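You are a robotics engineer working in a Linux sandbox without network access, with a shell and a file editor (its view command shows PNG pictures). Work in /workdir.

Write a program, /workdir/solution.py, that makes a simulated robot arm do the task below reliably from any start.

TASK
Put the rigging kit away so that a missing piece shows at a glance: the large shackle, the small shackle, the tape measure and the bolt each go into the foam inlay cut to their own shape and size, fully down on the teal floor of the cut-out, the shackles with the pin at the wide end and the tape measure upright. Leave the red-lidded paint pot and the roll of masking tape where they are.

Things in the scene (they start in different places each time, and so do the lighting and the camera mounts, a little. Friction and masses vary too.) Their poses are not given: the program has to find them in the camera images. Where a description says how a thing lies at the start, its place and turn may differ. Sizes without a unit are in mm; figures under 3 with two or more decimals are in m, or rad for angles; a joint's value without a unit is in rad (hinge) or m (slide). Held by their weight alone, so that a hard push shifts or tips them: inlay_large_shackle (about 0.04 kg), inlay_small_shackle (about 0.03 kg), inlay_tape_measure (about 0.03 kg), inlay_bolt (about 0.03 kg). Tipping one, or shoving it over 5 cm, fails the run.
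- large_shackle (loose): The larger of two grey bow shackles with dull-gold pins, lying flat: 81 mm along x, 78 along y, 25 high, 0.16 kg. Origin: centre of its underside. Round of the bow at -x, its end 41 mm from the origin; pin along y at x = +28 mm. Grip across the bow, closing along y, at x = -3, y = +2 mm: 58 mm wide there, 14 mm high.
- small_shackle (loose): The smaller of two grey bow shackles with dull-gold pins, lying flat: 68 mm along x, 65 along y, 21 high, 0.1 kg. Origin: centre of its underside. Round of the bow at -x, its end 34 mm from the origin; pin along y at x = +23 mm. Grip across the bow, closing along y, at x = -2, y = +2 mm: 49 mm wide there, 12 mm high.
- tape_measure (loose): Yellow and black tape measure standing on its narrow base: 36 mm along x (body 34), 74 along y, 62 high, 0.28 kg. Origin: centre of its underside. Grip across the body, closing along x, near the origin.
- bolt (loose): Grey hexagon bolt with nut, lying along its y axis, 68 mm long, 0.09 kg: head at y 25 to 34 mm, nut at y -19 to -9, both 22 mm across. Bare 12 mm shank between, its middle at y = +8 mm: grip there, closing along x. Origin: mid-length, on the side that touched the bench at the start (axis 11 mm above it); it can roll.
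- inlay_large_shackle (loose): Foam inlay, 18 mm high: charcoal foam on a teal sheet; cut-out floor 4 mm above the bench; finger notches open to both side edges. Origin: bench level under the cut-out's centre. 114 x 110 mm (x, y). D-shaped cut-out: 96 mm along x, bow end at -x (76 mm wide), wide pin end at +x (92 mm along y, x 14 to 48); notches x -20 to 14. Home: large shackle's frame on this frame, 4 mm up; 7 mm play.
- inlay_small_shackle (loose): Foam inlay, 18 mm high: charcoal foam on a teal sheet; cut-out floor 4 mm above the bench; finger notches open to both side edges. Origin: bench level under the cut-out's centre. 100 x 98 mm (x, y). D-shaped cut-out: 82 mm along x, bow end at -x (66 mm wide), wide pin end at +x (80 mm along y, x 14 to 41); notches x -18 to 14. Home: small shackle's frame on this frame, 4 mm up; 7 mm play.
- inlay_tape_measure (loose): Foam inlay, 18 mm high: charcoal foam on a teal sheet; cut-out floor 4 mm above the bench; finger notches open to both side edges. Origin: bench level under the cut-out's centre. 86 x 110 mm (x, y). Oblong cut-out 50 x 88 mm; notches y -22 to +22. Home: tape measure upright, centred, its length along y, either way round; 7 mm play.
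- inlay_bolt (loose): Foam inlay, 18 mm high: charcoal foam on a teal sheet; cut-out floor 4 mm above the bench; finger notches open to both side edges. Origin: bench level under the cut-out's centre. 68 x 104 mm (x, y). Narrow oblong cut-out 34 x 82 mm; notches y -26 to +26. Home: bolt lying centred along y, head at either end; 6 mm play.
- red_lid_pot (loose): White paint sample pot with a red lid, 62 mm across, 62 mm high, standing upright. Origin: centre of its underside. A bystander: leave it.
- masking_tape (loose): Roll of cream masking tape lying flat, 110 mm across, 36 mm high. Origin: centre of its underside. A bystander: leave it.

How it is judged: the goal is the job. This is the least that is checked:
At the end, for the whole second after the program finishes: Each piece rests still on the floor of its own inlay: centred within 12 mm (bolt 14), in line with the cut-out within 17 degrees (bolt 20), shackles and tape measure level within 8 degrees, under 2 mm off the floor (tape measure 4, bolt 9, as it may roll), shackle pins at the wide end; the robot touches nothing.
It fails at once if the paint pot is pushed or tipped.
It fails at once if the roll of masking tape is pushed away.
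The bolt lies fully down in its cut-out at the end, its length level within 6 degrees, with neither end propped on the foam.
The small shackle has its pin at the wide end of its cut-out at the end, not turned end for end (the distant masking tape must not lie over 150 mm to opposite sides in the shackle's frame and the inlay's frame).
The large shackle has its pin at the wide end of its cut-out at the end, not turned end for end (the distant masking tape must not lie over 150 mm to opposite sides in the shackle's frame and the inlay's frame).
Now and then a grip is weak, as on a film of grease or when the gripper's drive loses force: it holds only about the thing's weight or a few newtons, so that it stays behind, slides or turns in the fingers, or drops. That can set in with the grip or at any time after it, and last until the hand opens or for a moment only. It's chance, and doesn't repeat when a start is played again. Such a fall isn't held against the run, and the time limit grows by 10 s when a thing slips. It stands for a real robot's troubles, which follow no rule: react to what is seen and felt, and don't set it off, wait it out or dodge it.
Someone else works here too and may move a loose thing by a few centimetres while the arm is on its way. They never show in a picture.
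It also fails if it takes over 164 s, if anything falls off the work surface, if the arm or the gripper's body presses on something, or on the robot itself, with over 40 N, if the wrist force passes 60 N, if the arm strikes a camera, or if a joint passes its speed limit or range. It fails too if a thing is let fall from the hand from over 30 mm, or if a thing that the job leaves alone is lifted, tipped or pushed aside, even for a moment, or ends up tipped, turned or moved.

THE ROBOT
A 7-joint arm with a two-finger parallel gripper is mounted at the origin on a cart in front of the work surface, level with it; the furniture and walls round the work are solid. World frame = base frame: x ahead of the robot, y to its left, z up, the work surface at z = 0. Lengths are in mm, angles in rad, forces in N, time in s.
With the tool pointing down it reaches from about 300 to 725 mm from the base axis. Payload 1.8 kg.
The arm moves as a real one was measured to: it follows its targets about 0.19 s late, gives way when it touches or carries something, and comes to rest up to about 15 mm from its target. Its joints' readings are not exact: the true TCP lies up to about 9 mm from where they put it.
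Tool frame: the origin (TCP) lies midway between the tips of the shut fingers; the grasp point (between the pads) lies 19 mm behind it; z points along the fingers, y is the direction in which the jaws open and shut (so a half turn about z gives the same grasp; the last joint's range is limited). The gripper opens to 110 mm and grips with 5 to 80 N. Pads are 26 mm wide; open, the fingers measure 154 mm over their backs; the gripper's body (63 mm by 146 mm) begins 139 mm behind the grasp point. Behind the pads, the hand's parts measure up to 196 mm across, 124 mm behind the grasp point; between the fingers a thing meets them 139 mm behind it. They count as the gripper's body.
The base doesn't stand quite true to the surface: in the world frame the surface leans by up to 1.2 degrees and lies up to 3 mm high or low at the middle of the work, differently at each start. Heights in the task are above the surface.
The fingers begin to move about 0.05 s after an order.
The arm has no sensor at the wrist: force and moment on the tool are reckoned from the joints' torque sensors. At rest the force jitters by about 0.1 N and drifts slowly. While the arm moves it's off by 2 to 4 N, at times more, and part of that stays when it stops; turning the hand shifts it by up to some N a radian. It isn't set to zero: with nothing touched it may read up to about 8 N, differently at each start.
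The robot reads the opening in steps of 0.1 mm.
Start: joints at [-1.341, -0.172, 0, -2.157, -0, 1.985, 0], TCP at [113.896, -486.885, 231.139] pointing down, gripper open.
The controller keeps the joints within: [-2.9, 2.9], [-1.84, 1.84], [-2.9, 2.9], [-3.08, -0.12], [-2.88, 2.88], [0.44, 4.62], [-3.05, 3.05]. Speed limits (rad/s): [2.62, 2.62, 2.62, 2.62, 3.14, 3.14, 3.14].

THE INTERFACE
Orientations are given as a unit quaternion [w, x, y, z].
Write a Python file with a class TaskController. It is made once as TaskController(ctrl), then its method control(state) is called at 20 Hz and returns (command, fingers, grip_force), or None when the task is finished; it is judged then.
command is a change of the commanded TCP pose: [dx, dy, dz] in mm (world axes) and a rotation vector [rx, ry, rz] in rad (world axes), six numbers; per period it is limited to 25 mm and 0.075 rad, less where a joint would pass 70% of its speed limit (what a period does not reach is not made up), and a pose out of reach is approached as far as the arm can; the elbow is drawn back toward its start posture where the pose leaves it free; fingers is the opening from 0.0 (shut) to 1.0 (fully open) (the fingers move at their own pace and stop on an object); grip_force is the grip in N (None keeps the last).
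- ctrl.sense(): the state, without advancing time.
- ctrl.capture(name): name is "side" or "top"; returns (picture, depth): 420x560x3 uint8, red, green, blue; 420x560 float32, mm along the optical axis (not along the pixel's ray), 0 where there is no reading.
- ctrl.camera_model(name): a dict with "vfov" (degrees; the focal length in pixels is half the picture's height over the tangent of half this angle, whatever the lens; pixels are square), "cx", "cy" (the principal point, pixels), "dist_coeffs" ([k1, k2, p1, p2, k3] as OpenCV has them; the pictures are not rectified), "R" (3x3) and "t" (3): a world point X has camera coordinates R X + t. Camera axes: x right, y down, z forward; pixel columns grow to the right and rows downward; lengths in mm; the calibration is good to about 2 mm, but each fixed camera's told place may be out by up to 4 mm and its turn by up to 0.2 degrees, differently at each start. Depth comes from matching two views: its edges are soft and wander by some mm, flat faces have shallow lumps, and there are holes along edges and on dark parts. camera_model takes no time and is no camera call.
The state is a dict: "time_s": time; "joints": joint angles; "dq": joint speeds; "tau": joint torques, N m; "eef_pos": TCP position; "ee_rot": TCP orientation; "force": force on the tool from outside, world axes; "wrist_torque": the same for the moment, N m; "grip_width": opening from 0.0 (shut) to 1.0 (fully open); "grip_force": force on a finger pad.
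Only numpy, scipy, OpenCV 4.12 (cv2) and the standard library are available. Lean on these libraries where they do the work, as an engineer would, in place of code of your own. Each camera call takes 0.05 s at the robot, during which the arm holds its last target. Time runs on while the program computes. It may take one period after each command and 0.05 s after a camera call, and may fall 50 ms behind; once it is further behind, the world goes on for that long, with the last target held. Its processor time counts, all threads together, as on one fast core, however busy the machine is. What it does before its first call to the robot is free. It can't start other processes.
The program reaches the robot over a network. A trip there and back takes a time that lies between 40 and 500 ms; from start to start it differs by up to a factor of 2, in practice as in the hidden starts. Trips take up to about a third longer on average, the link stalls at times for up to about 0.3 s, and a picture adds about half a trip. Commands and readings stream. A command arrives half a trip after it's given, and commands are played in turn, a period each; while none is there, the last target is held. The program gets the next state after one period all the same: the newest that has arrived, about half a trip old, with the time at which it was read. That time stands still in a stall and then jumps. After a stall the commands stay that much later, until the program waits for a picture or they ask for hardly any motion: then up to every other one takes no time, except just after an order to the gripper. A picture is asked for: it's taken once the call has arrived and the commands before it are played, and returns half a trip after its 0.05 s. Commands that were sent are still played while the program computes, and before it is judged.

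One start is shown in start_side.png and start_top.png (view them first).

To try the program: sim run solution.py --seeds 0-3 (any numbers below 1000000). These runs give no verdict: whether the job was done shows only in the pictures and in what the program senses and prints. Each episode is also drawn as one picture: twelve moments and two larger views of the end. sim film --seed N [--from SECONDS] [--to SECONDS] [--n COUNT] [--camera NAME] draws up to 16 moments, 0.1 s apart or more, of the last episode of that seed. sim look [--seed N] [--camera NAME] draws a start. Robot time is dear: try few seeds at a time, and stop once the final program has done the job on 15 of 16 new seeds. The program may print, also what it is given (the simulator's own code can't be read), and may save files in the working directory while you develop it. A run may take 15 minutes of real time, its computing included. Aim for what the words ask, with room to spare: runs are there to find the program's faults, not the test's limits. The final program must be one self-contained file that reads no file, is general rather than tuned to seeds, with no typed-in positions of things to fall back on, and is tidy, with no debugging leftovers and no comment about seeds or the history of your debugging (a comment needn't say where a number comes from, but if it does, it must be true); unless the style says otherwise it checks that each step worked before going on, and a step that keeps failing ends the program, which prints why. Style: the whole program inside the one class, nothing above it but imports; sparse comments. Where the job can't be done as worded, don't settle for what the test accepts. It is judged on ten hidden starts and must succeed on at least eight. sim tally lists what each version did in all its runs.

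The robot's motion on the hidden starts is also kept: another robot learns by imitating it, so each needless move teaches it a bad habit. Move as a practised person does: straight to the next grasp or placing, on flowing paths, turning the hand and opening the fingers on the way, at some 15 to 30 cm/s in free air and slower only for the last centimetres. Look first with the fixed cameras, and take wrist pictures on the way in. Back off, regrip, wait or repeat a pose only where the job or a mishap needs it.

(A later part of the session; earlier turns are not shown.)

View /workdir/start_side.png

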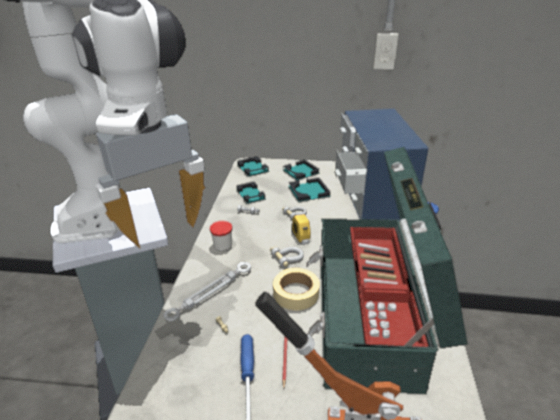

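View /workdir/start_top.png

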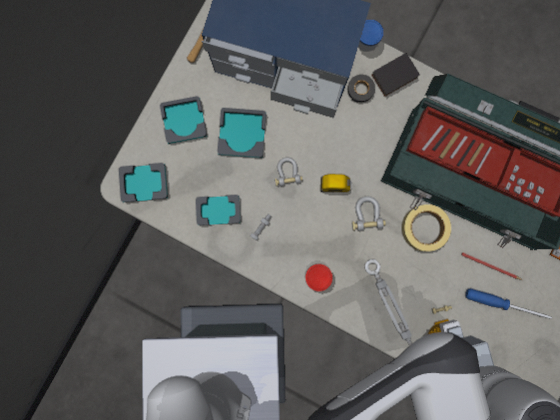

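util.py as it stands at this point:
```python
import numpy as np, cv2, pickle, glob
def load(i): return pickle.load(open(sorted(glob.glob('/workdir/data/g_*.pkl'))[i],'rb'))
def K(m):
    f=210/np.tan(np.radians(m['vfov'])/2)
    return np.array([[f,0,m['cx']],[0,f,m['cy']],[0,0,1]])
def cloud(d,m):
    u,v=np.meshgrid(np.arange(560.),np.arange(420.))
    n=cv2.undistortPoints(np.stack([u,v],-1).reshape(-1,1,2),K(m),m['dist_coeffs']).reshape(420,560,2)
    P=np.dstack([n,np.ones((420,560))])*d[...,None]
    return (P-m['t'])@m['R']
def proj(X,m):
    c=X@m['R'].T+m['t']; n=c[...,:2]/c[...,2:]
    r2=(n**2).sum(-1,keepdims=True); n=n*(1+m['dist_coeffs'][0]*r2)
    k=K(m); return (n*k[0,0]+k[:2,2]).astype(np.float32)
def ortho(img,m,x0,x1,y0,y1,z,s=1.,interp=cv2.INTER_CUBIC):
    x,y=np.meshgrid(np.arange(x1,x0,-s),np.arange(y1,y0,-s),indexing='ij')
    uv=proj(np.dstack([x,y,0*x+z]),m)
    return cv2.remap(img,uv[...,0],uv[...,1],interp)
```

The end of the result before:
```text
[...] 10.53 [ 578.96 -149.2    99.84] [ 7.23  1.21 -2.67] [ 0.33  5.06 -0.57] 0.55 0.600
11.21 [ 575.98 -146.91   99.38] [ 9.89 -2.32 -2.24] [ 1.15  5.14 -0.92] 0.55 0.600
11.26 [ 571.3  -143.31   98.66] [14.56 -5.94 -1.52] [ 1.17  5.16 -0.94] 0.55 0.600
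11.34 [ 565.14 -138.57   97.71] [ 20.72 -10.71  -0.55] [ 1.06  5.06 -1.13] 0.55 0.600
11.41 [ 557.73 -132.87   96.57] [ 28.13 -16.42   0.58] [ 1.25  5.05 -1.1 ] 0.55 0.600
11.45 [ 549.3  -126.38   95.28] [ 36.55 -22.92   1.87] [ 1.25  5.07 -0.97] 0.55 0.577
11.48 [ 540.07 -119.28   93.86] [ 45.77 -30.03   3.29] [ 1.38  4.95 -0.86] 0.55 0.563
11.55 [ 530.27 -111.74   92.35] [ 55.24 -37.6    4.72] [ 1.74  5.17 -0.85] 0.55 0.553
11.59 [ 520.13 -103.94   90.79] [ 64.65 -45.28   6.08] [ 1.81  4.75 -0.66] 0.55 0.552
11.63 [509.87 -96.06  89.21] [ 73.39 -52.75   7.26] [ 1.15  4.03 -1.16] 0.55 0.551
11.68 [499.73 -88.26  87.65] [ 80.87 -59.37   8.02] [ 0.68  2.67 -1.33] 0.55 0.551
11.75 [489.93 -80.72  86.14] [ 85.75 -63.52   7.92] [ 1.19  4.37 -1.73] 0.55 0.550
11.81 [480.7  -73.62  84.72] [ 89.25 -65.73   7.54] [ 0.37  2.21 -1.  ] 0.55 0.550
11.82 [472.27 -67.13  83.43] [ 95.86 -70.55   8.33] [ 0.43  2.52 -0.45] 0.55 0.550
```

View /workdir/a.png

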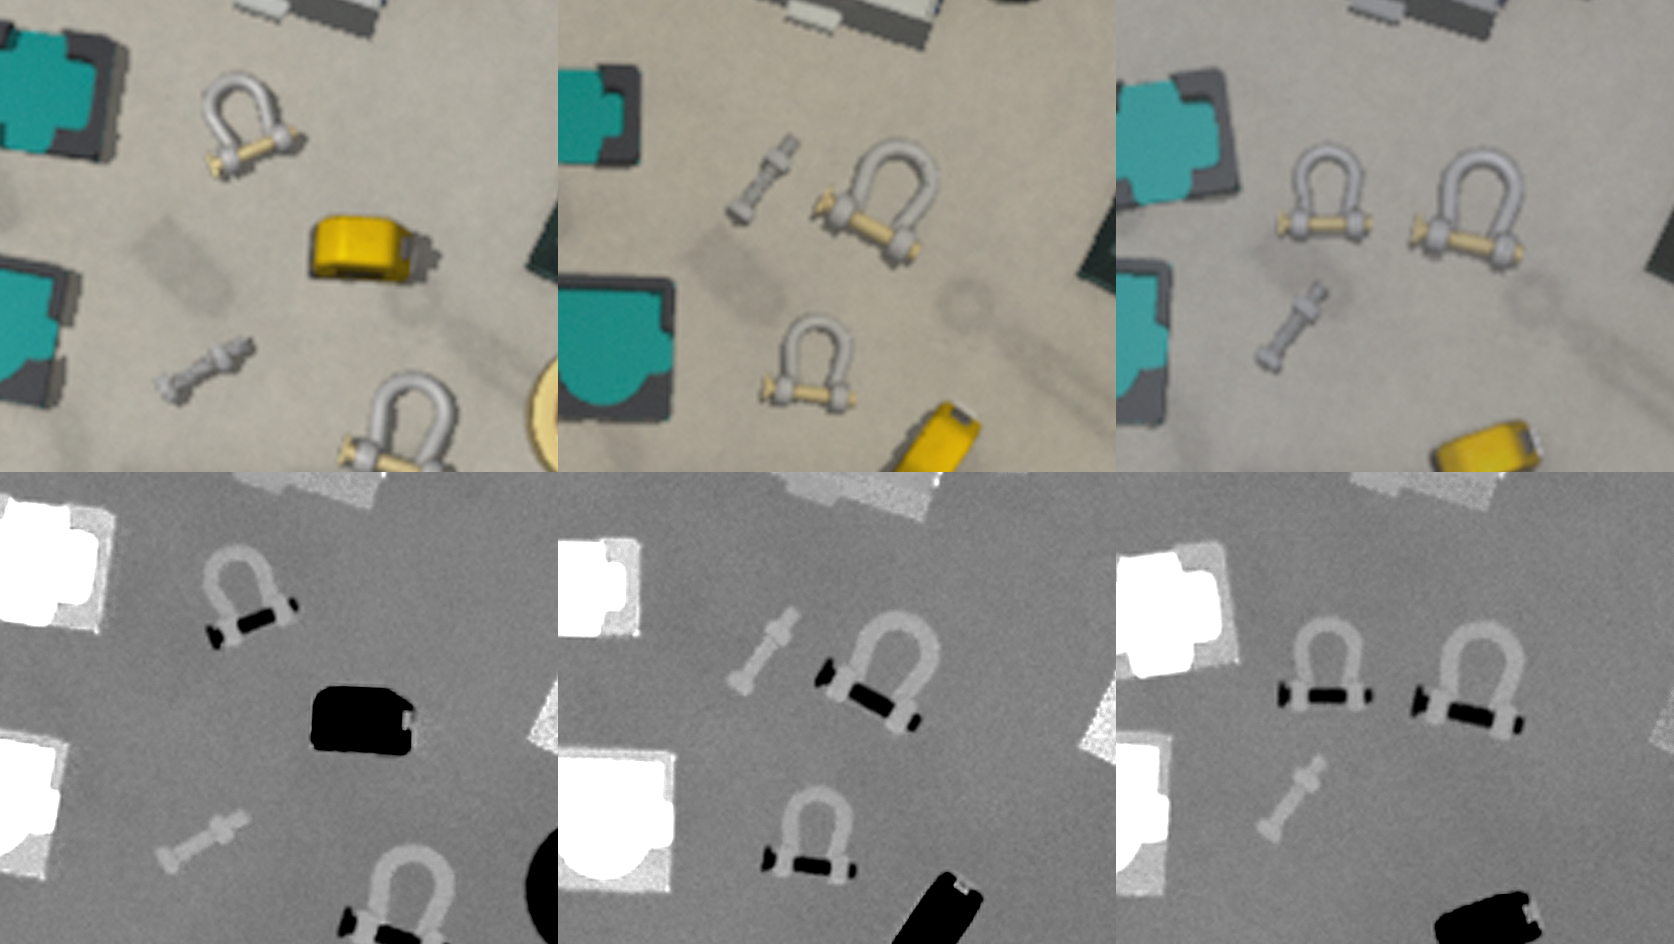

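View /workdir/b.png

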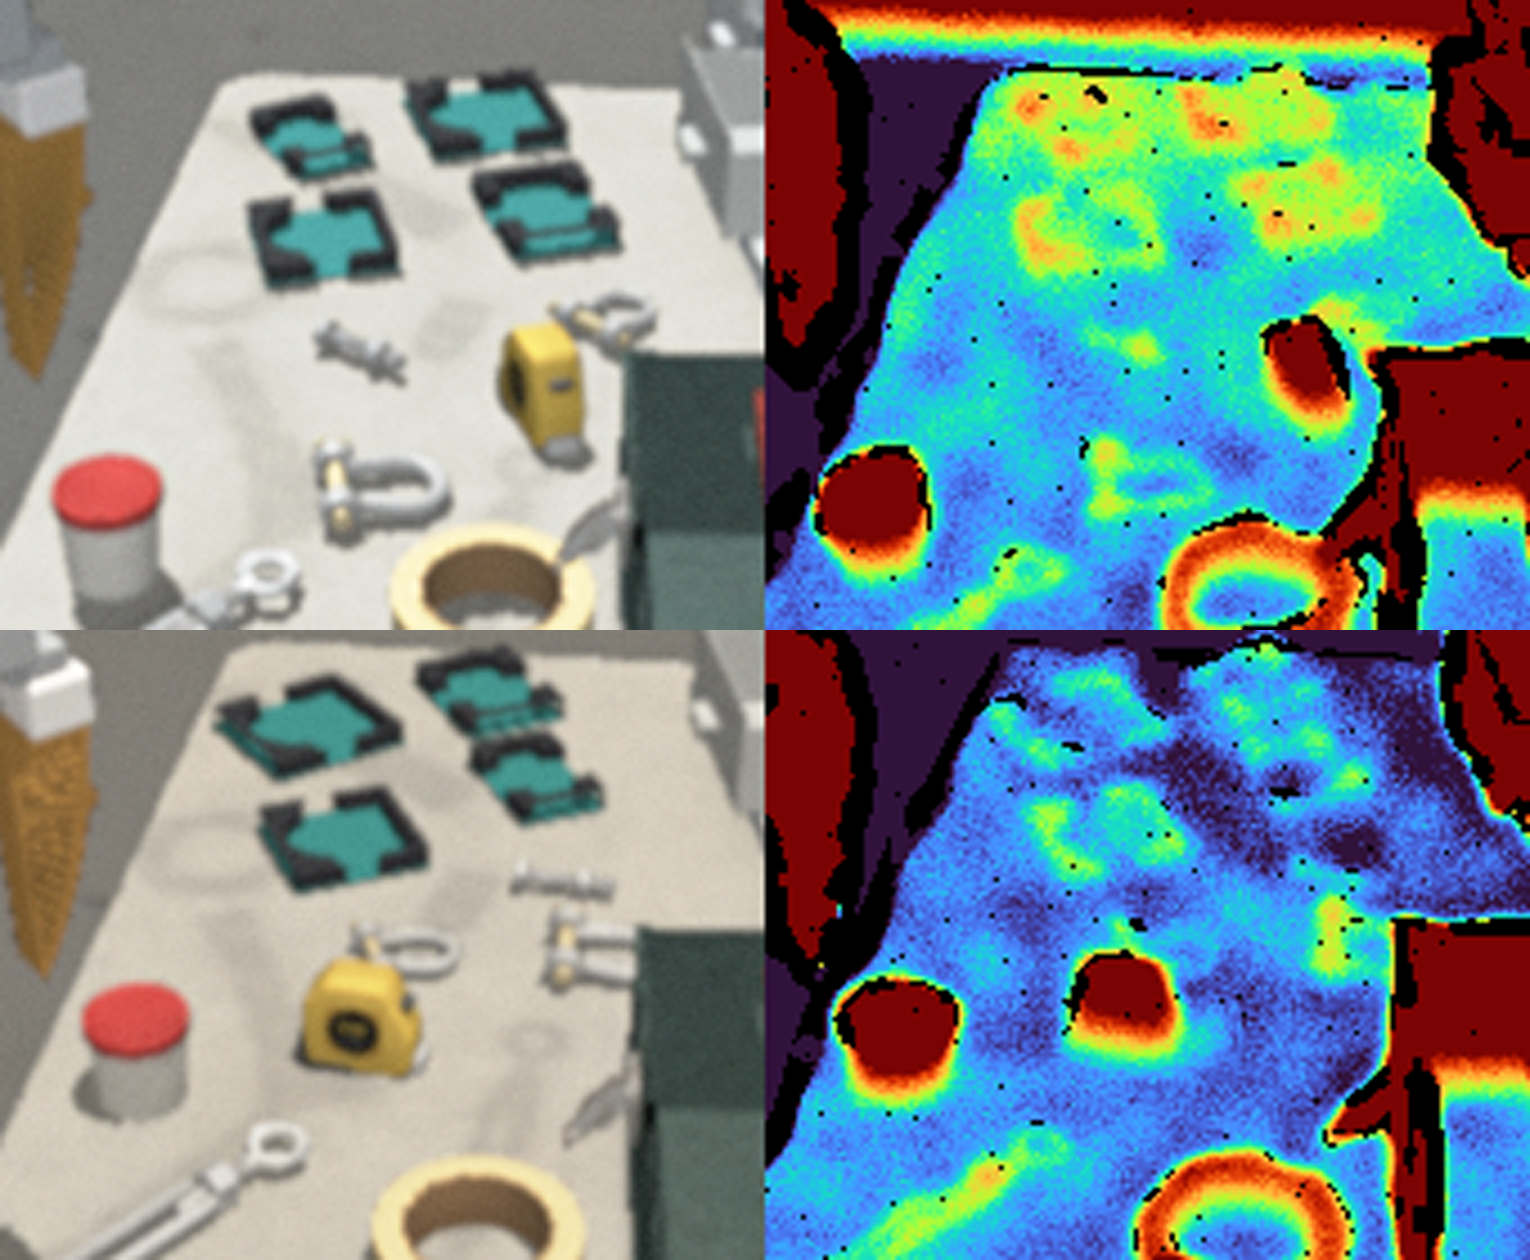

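```bash
cd /workdir; cat >> util.py <<'E'
from scipy.spatial.transform import Rotation as Ro
DH=[(0,333,0),(0,0,-1),(0,316,1),(82.5,0,1),(-82.5,384,-1),(0,0,1),(88,0,1)]
def fk(q,tool=np.eye(4)):
    T=np.eye(4); O=[];Z=[]
    for (a,d,s),t in zip(DH,q):
        ca=1-abs(s); c,n=np.cos(t),np.sin(t)
        T=T@np.array([[c,-n,0,a],[n*ca,c*ca,-s,-s*d],[n*s,c*s,ca,ca*d],[0,0,0,1]])
        O.append(T[:3,3]);Z.append(T[:3,2])
    T=T@tool; O=np.array(O);Z=np.array(Z)
    return T,np.vstack([np.cross(Z,T[:3,3]-O).T,Z.T])
def pose(st):
    T=np.eye(4);T[:3,:3]=Ro.from_quat(st['ee_rot'],scalar_first=True).as_matrix();T[:3,3]=st['eef_pos'];return T
np.set_printoptions(suppress=True,precision=3,linewidth=200)
E
python3 - <<'E'
from util import *
d=pickle.load(open(sorted(glob.glob('data/e_*'))[0],'rb'))
for i in (0,100,300,400):
    st=d['log'][i][0]; print(np.linalg.inv(fk(st['joints'])[0])@pose(st))
for st,p,q,f in d['log'][0:135]: print('%.2f'%st['time_s'],p.round(0),st['joints'].round(4).tolist())
E
```

```text
[[  1.    0.   -0.    0. ]
 [ -0.    1.   -0.   -0. ]
 [  0.    0.    1.  348.3]
 [  0.    0.    0.    1. ]]
[[  1.   -0.    0.    0. ]
 [ -0.    1.   -0.   -0. ]
 [ -0.    0.    1.  348.3]
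 [  0.    0.    0.    1. ]]
[[  1.   -0.    0.    0. ]
 [  0.    1.   -0.   -0. ]
 [  0.    0.    1.  348.3]
 [  0.    0.    0.    1. ]]
[[  1.   -0.    0.    0. ]
 [  0.    1.   -0.   -0. ]
 [ -0.    0.    1.  348.3]
 [  0.    0.    0.    1. ]]
0.00 [ 115. -487.  232.] [-1.341, -0.1726, 0.0002, -2.1558, 0.0, 1.9853, -0.0]
0.57 [ 118. -485.  231.] [-1.341, -0.1726, 0.0002, -2.1558, -0.0, 1.9853, 0.0]
0.65 [ 122. -483.  229.] [-1.341, -0.1726, 0.0002, -2.1558, 0.0, 1.9853, -0.0]
0.67 [ 127. -480.  227.] [-1.341, -0.1726, 0.0002, -2.1558, -0.0, 1.9853, 0.0]
0.70 [ 133. -476.  225.] [-1.341, -0.1726, 0.0002, -2.1558, -0.0, 1.9853, -0.0]
0.79 [ 141. -472.  222.] [-1.341, -0.1726, 0.0002, -2.1558, 0.0, 1.9853, -0.0]
0.83 [ 150. -467.  218.] [-1.341, -0.1726, 0.0003, -2.1558, 0.0, 1.9853, 0.0]
0.90 [ 159. -461.  215.] [-1.341, -0.1726, 0.001, -2.1558, -0.0, 1.9853, -0.0]
0.92 [ 169. -456.  211.] [-1.3409, -0.1726, 0.0013, -2.1558, 0.0, 1.9853, 0.0]
0.97 [ 180. -450.  207.] [-1.3401, -0.1726, 0.0028, -2.1559, 0.0, 1.9853, -0.0001]
1.05 [ 190. -443.  202.] [-1.3355, -0.1726, 0.0078, -2.1574, -0.0, 1.9853, -0.0041]
1.10 [ 201. -437.  198.] [-1.3304, -0.1726, 0.0125, -2.1602, 0.0, 1.9853, -0.0092]
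1.13 [ 213. -430.  194.] [-1.3259, -0.1726, 0.0164, -2.163, -0.0, 1.9853, -0.0133]
1.20 [ 224. -424.  190.] [-1.3144, -0.1726, 0.0261, -2.1711, -0.0, 1.9884, -0.0231]
1.24 [ 235. -418.  185.] [-1.3056, -0.1726, 0.0333, -2.178, 0.0, 1.9932, -0.0299]
1.29 [ 245. -412.  181.] [-1.2935, -0.1726, 0.0428, -2.1877, -0.0, 2.0012, -0.0388]
1.34 [ 255. -406.  177.] [-1.2801, -0.1726, 0.0531, -2.1986, -0.0, 2.0108, -0.0482]
1.38 [ 264. -401.  174.] [-1.2681, -0.1726, 0.0621, -2.2082, 0.0, 2.0197, -0.0565]
1.43 [ 273. -396.  170.] [-1.2529, -0.1726, 0.0732, -2.2202, 0.0005, 2.0309, -0.0669]
1.47 [ 281. -391.  167.] [-1.2424, -0.1726, 0.0807, -2.2282, 0.0012, 2.0385, -0.0742]
1.52 [ 287. -387.  165.] [-1.2262, -0.1726, 0.0918, -2.2401, 0.0026, 2.0502, -0.0854]
1.59 [ 293. -384.  163.] [-1.2015, -0.1726, 0.1082, -2.2571, 0.0052, 2.0676, -0.1026]
1.64 [ 297. -382.  161.] [-1.1851, -0.1726, 0.1187, -2.2677, 0.0068, 2.0788, -0.1141]
1.68 [ 299. -381.  160.] [-1.1718, -0.1726, 0.1269, -2.2759, 0.0081, 2.0876, -0.1227]
1.73 [ 300. -380.  160.] [-1.1593, -0.1726, 0.1343, -2.2832, 0.0091, 2.0955, -0.1302]
1.79 [ 300. -380.  160.] [-1.1406, -0.1726, 0.1448, -2.2934, 0.0104, 2.1073, -0.1434]
1.85 [ 300. -380.  160.] [-1.1254, -0.172, 0.1527, -2.3008, 0.0112, 2.1167, -0.155]
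1.90 [ 300. -380.  160.] [-1.113, -0.1708, 0.1585, -2.3058, 0.0116, 2.1242, -0.1639]
1.95 [ 300. -380.  160.] [-1.1016, -0.1687, 0.1633, -2.3095, 0.0117, 2.1308, -0.1717]
1.97 [ 300. -380.  160.] [-1.098, -0.1679, 0.1646, -2.3105, 0.0117, 2.1328, -0.174]
2.02 [ 300. -380.  160.] [-1.088, -0.1651, 0.1678, -2.3127, 0.0117, 2.1381, -0.18]
2.05 [ 300. -380.  160.] [-1.0821, -0.1631, 0.1691, -2.3137, 0.0117, 2.141, -0.1831]
2.14 [ 300. -380.  160.] [-1.0703, -0.1581, 0.1697, -2.3145, 0.0117, 2.1459, -0.1889]
2.19 [ 300. -380.  160.] [-1.0675, -0.1562, 0.1697, -2.3145, 0.0117, 2.1473, -0.1912]
2.25 [ 300. -380.  160.] [-1.0667, -0.1549, 0.1698, -2.3145, 0.0117, 2.1481, -0.1937]
2.28 [ 300. -380.  160.] [-1.0667, -0.1546, 0.1695, -2.3145, 0.0117, 2.1484, -0.1949]
2.35 [ 300. -380.  160.] [-1.0664, -0.1544, 0.1679, -2.3145, 0.0117, 2.1485, -0.1973]
2.39 [ 300. -380.  160.] [-1.0657, -0.1544, 0.1662, -2.3145, 0.0117, 2.1486, -0.1985]
2.45 [ 300. -380.  160.] [-1.0641, -0.1544, 0.1633, -2.3145, 0.0117, 2.1486, -0.1997]
2.50 [ 300. -380.  160.] [-1.0623, -0.1544, 0.1607, -2.3145, 0.0117, 2.1486, -0.2004]
2.55 [ 300. -380.  160.] [-1.0602, -0.1544, 0.1582, -2.3145, 0.0117, 2.1486, -0.2007]
2.59 [ 300. -380.  160.] [-1.0583, -0.1544, 0.1561, -2.3145, 0.0117, 2.1486, -0.2008]
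2.64 [ 300. -380.  160.] [-1.0559, -0.1544, 0.1537, -2.3146, 0.0117, 2.1486, -0.2008]
2.69 [ 300. -380.  160.] [-1.0533, -0.1544, 0.1514, -2.3145, 0.0117, 2.1486, -0.2008]
2.73 [ 300. -380.  160.] [-1.0516, -0.1544, 0.1499, -2.3145, 0.0117, 2.1486, -0.2008]
2.79 [ 301. -379.  160.] [-1.0483, -0.1544, 0.1468, -2.3145, 0.0117, 2.1486, -0.2008]
3.48 [ 303. -377.  159.] [-1.0299, -0.1544, 0.129, -2.3145, 0.0117, 2.1486, -0.2008]
3.53 [ 307. -374.  157.] [-1.0299, -0.1544, 0.129, -2.3145, 0.0117, 2.1486, -0.2008]
3.58 [ 312. -370.  155.] [-1.0298, -0.1544, 0.129, -2.3146, 0.0117, 2.1486, -0.2008]
3.62 [ 318. -364.  153.] [-1.0299, -0.1544, 0.129, -2.3145, 0.0117, 2.1486, -0.2008]
3.67 [ 325. -358.  150.] [-1.0298, -0.1544, 0.129, -2.3145, 0.0117, 2.1486, -0.2008]
3.73 [ 333. -351.  147.] [-1.0298, -0.1544, 0.1289, -2.3145, 0.0117, 2.1486, -0.2008]
3.78 [ 342. -344.  143.] [-1.0289, -0.1544, 0.1285, -2.3146, 0.0117, 2.1486, -0.2013]
3.83 [ 351. -336.  140.] [-1.0273, -0.1542, 0.1284, -2.3145, 0.0117, 2.1489, -0.2034]
3.88 [ 360. -328.  136.] [-1.0228, -0.1537, 0.1283, -2.315, 0.0117, 2.1504, -0.209]
3.92 [ 370. -319.  132.] [-1.0173, -0.1529, 0.1284, -2.3159, 0.0117, 2.1527, -0.2149]
3.99 [ 380. -311.  128.] [-1.0041, -0.1509, 0.1285, -2.3186, 0.0117, 2.1585, -0.2272]
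4.03 [ 390. -302.  124.] [-0.9939, -0.1489, 0.1298, -2.321, 0.0117, 2.1634, -0.2364]
4.08 [ 399. -294.  120.] [-0.9805, -0.1457, 0.1336, -2.3243, 0.0117, 2.1705, -0.2485]
4.12 [ 408. -286.  117.] [-0.9684, -0.1423, 0.1384, -2.3271, 0.0117, 2.1773, -0.2593]
4.18 [ 417. -279.  113.] [-0.9504, -0.1363, 0.1472, -2.3309, 0.0117, 2.1876, -0.2744]
4.22 [ 425. -272.  110.] [-0.9398, -0.1322, 0.1529, -2.3328, 0.0117, 2.1937, -0.2831]
4.26 [ 432. -266.  107.] [-0.9261, -0.1265, 0.1604, -2.3347, 0.0117, 2.2016, -0.2949]
4.33 [ 438. -260.  105.] [-0.9035, -0.1157, 0.173, -2.3365, 0.0117, 2.2147, -0.3155]
4.38 [ 443. -256.  103.] [-0.8862, -0.1064, 0.1827, -2.3367, 0.0117, 2.2246, -0.3318]
4.42 [ 447. -253.  101.] [-0.8688, -0.0964, 0.1922, -2.3368, 0.0117, 2.2353, -0.3485]
4.47 [ 449. -251.  100.] [-0.8516, -0.086, 0.2014, -2.3368, 0.0117, 2.2463, -0.3654]
4.53 [ 450. -250.  100.] [-0.8349, -0.0753, 0.21, -2.3367, 0.0117, 2.2573, -0.3821]
4.58 [ 450. -250.  100.] [-0.8161, -0.0627, 0.219, -2.3364, 0.0117, 2.2695, -0.4009]
4.62 [ 450. -250.  100.] [-0.8034, -0.0537, 0.2246, -2.3353, 0.0117, 2.277, -0.4135]
4.69 [ 450. -250.  100.] [-0.7849, -0.0394, 0.2318, -2.3318, 0.0117, 2.2865, -0.4316]
4.73 [ 450. -250.  100.] [-0.7746, -0.0308, 0.2351, -2.3285, 0.0117, 2.2912, -0.442]
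4.78 [ 450. -250.  100.] [-0.7635, -0.0212, 0.2377, -2.324, 0.0117, 2.2954, -0.453]
4.83 [ 450. -250.  100.] [-0.7539, -0.0125, 0.2388, -2.3192, 0.0116, 2.2984, -0.4626]
4.88 [ 450. -250.  100.] [-0.7461, -0.0051, 0.2388, -2.3146, 0.0112, 2.3003, -0.47]
4.92 [ 450. -250.  100.] [-0.7416, -0.0002, 0.2388, -2.3111, 0.0108, 2.3012, -0.4745]
4.97 [ 450. -250.  100.] [-0.7385, 0.0043, 0.2388, -2.3077, 0.0104, 2.3015, -0.4783]
5.02 [ 450. -250.  100.] [-0.7369, 0.0069, 0.2384, -2.3055, 0.0101, 2.3014, -0.4809]
5.06 [ 450. -250.  100.] [-0.7354, 0.0085, 0.2371, -2.3039, 0.0099, 2.3014, -0.4832]
5.14 [ 450. -250.  100.] [-0.732, 0.01, 0.232, -2.3021, 0.0096, 2.3014, -0.4872]
5.19 [ 450. -250.  100.] [-0.7296, 0.0101, 0.2282, -2.3016, 0.0096, 2.3014, -0.4891]
5.23 [ 450. -250.  100.] [-0.7274, 0.01, 0.2249, -2.3013, 0.0096, 2.3014, -0.4904]
5.26 [ 450. -250.  100.] [-0.726, 0.0101, 0.2229, -2.3012, 0.0096, 2.3014, -0.491]
5.29 [ 450. -250.  100.] [-0.7239, 0.01, 0.2203, -2.301, 0.0096, 2.3014, -0.4916]
5.38 [ 450. -250.  100.] [-0.7179, 0.01, 0.2135, -2.3008, 0.0096, 2.3015, -0.4926]
5.42 [ 450. -250.  100.] [-0.7149, 0.0101, 0.2106, -2.3008, 0.0096, 2.3015, -0.4928]
5.48 [ 450. -250.  100.] [-0.7107, 0.01, 0.2065, -2.3008, 0.0096, 2.3015, -0.4928]
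5.53 [ 450. -250.  100.] [-0.7077, 0.0101, 0.2037, -2.3008, 0.0096, 2.3014, -0.4928]
5.58 [ 452. -250.  100.] [-0.7041, 0.0101, 0.2004, -2.3008, 0.0096, 2.3014, -0.4928]
6.32 [ 457. -250.  100.] [-0.6769, 0.0101, 0.1738, -2.3008, 0.0096, 2.3015, -0.4928]
6.37 [ 465. -250.  100.] [-0.6769, 0.01, 0.1738, -2.3008, 0.0096, 2.3014, -0.4928]
6.39 [ 476. -250.  100.] [-0.6769, 0.0101, 0.1737, -2.3009, 0.0096, 2.3014, -0.4928]
6.45 [ 488. -250.  100.] [-0.6769, 0.0101, 0.1737, -2.3008, 0.0096, 2.3014, -0.4928]
6.52 [ 501. -250.  100.] [-0.6769, 0.0101, 0.1737, -2.3008, 0.0096, 2.3014, -0.4928]
6.56 [ 515. -250.  100.] [-0.6764, 0.0101, 0.1733, -2.3006, 0.0096, 2.3015, -0.4928]
6.62 [ 529. -250.  100.] [-0.675, 0.0108, 0.1726, -2.2993, 0.0095, 2.3015, -0.4928]
6.67 [ 542. -250.  100.] [-0.6728, 0.0131, 0.1719, -2.2957, 0.009, 2.3015, -0.4928]
6.72 [ 554. -250.  100.] [-0.6693, 0.0184, 0.1716, -2.2877, 0.0078, 2.3015, -0.4928]
6.77 [ 565. -250.  100.] [-0.6642, 0.0277, 0.1715, -2.2742, 0.0059, 2.3015, -0.492]
6.81 [ 573. -250.  100.] [-0.6583, 0.0391, 0.1715, -2.2581, 0.0034, 2.3014, -0.4882]
6.85 [ 578. -250.  100.] [-0.651, 0.0539, 0.1715, -2.2377, -0.0, 2.3014, -0.4815]
6.90 [ 580. -250.  100.] [-0.6407, 0.0759, 0.1715, -2.2078, -0.0051, 2.3009, -0.4707]
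6.96 [ 580. -250.  100.] [-0.6273, 0.1066, 0.1715, -2.1662, -0.0115, 2.2959, -0.4559]
7.02 [ 580. -250.  100.] [-0.6135, 0.1407, 0.1715, -2.1199, -0.018, 2.2861, -0.4406]
7.06 [ 580. -250.  100.] [-0.6037, 0.1664, 0.1715, -2.0849, -0.0226, 2.2771, -0.4298]
7.11 [ 580. -250.  100.] [-0.5925, 0.1977, 0.1715, -2.0424, -0.0276, 2.2655, -0.4177]
7.16 [ 580. -250.  100.] [-0.5823, 0.2282, 0.1714, -2.0013, -0.032, 2.254, -0.407]
7.17 [ 580. -250.  100.] [-0.5807, 0.2331, 0.1714, -1.9948, -0.0326, 2.2522, -0.4054]
7.22 [ 580. -250.  100.] [-0.5717, 0.2608, 0.1704, -1.9582, -0.0359, 2.2423, -0.3971]
7.31 [ 580. -250.  100.] [-0.5586, 0.3005, 0.1664, -1.9087, -0.0388, 2.2303, -0.3885]
7.37 [ 580. -250.  100.] [-0.553, 0.3171, 0.1627, -1.89, -0.0392, 2.2264, -0.3869]
7.42 [ 580. -250.  100.] [-0.5496, 0.3265, 0.1593, -1.8801, -0.0392, 2.2243, -0.3868]
7.47 [ 580. -250.  100.] [-0.5472, 0.3324, 0.1558, -1.8742, -0.0392, 2.2229, -0.3868]
7.51 [ 580. -250.  100.] [-0.5455, 0.3353, 0.1531, -1.8714, -0.0392, 2.222, -0.3868]
7.56 [ 580. -250.  100.] [-0.5438, 0.3368, 0.1499, -1.8696, -0.0392, 2.2209, -0.3868]
7.61 [ 580. -250.  100.] [-0.542, 0.337, 0.147, -1.8688, -0.0392, 2.22, -0.3868]
7.65 [ 580. -250.  100.] [-0.5404, 0.337, 0.1447, -1.868, -0.0392, 2.2192, -0.3868]
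7.70 [ 580. -250.  100.] [-0.5383, 0.337, 0.1422, -1.8671, -0.0392, 2.2185, -0.3868]
7.72 [ 580. -250.  100.] [-0.5371, 0.337, 0.1409, -1.8667, -0.0392, 2.2182, -0.3868]
7.79 [ 580. -250.  100.] [-0.5339, 0.337, 0.1376, -1.8659, -0.0392, 2.2177, -0.3868]
7.85 [ 580. -250.  100.] [-0.531, 0.337, 0.1349, -1.8655, -0.0392, 2.2176, -0.3868]
7.89 [ 580. -250.  100.] [-0.5289, 0.337, 0.1329, -1.8654, -0.0392, 2.2175, -0.3868]
7.93 [ 580. -249.  100.] [-0.5269, 0.337, 0.1309, -1.8653, -0.0392, 2.2175, -0.3868]
8.63 [ 580. -247.  100.] [-0.509, 0.337, 0.1123, -1.8649, -0.0392, 2.2175, -0.3868]
8.68 [ 580. -243.  100.] [-0.5091, 0.337, 0.1122, -1.8648, -0.0392, 2.2175, -0.3868]
8.74 [ 580. -239.  100.] [-0.5091, 0.337, 0.1122, -1.8649, -0.0392, 2.2175, -0.3868]
8.78 [ 580. -233.  100.] [-0.509, 0.337, 0.1122, -1.8649, -0.0392, 2.2175, -0.3868]
8.84 [ 580. -226.  100.] [-0.509, 0.337, 0.1122, -1.8648, -0.0392, 2.2175, -0.3868]
8.90 [ 580. -219.  100.] [-0.5088, 0.337, 0.1121, -1.8649, -0.0392, 2.2175, -0.3868]
8.94 [ 580. -212.  100.] [-0.5083, 0.337, 0.1121, -1.8648, -0.0392, 2.2175, -0.3868]
8.99 [ 580. -204.  100.] [-0.507, 0.337, 0.112, -1.8649, -0.0392, 2.2175, -0.3897]
9.05 [ 580. -196.  100.] [-0.5041, 0.337, 0.112, -1.8648, -0.0392, 2.2174, -0.403]
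9.09 [ 580. -188.  100.] [-0.5009, 0.337, 0.1121, -1.8649, -0.0392, 2.2173, -0.4188]
9.14 [ 580. -181.  100.] [-0.4964, 0.337, 0.1131, -1.8649, -0.0392, 2.2171, -0.4442]
9.20 [ 580. -174.  100.] [-0.4914, 0.337, 0.117, -1.8655, -0.0392, 2.2171, -0.4812]
```

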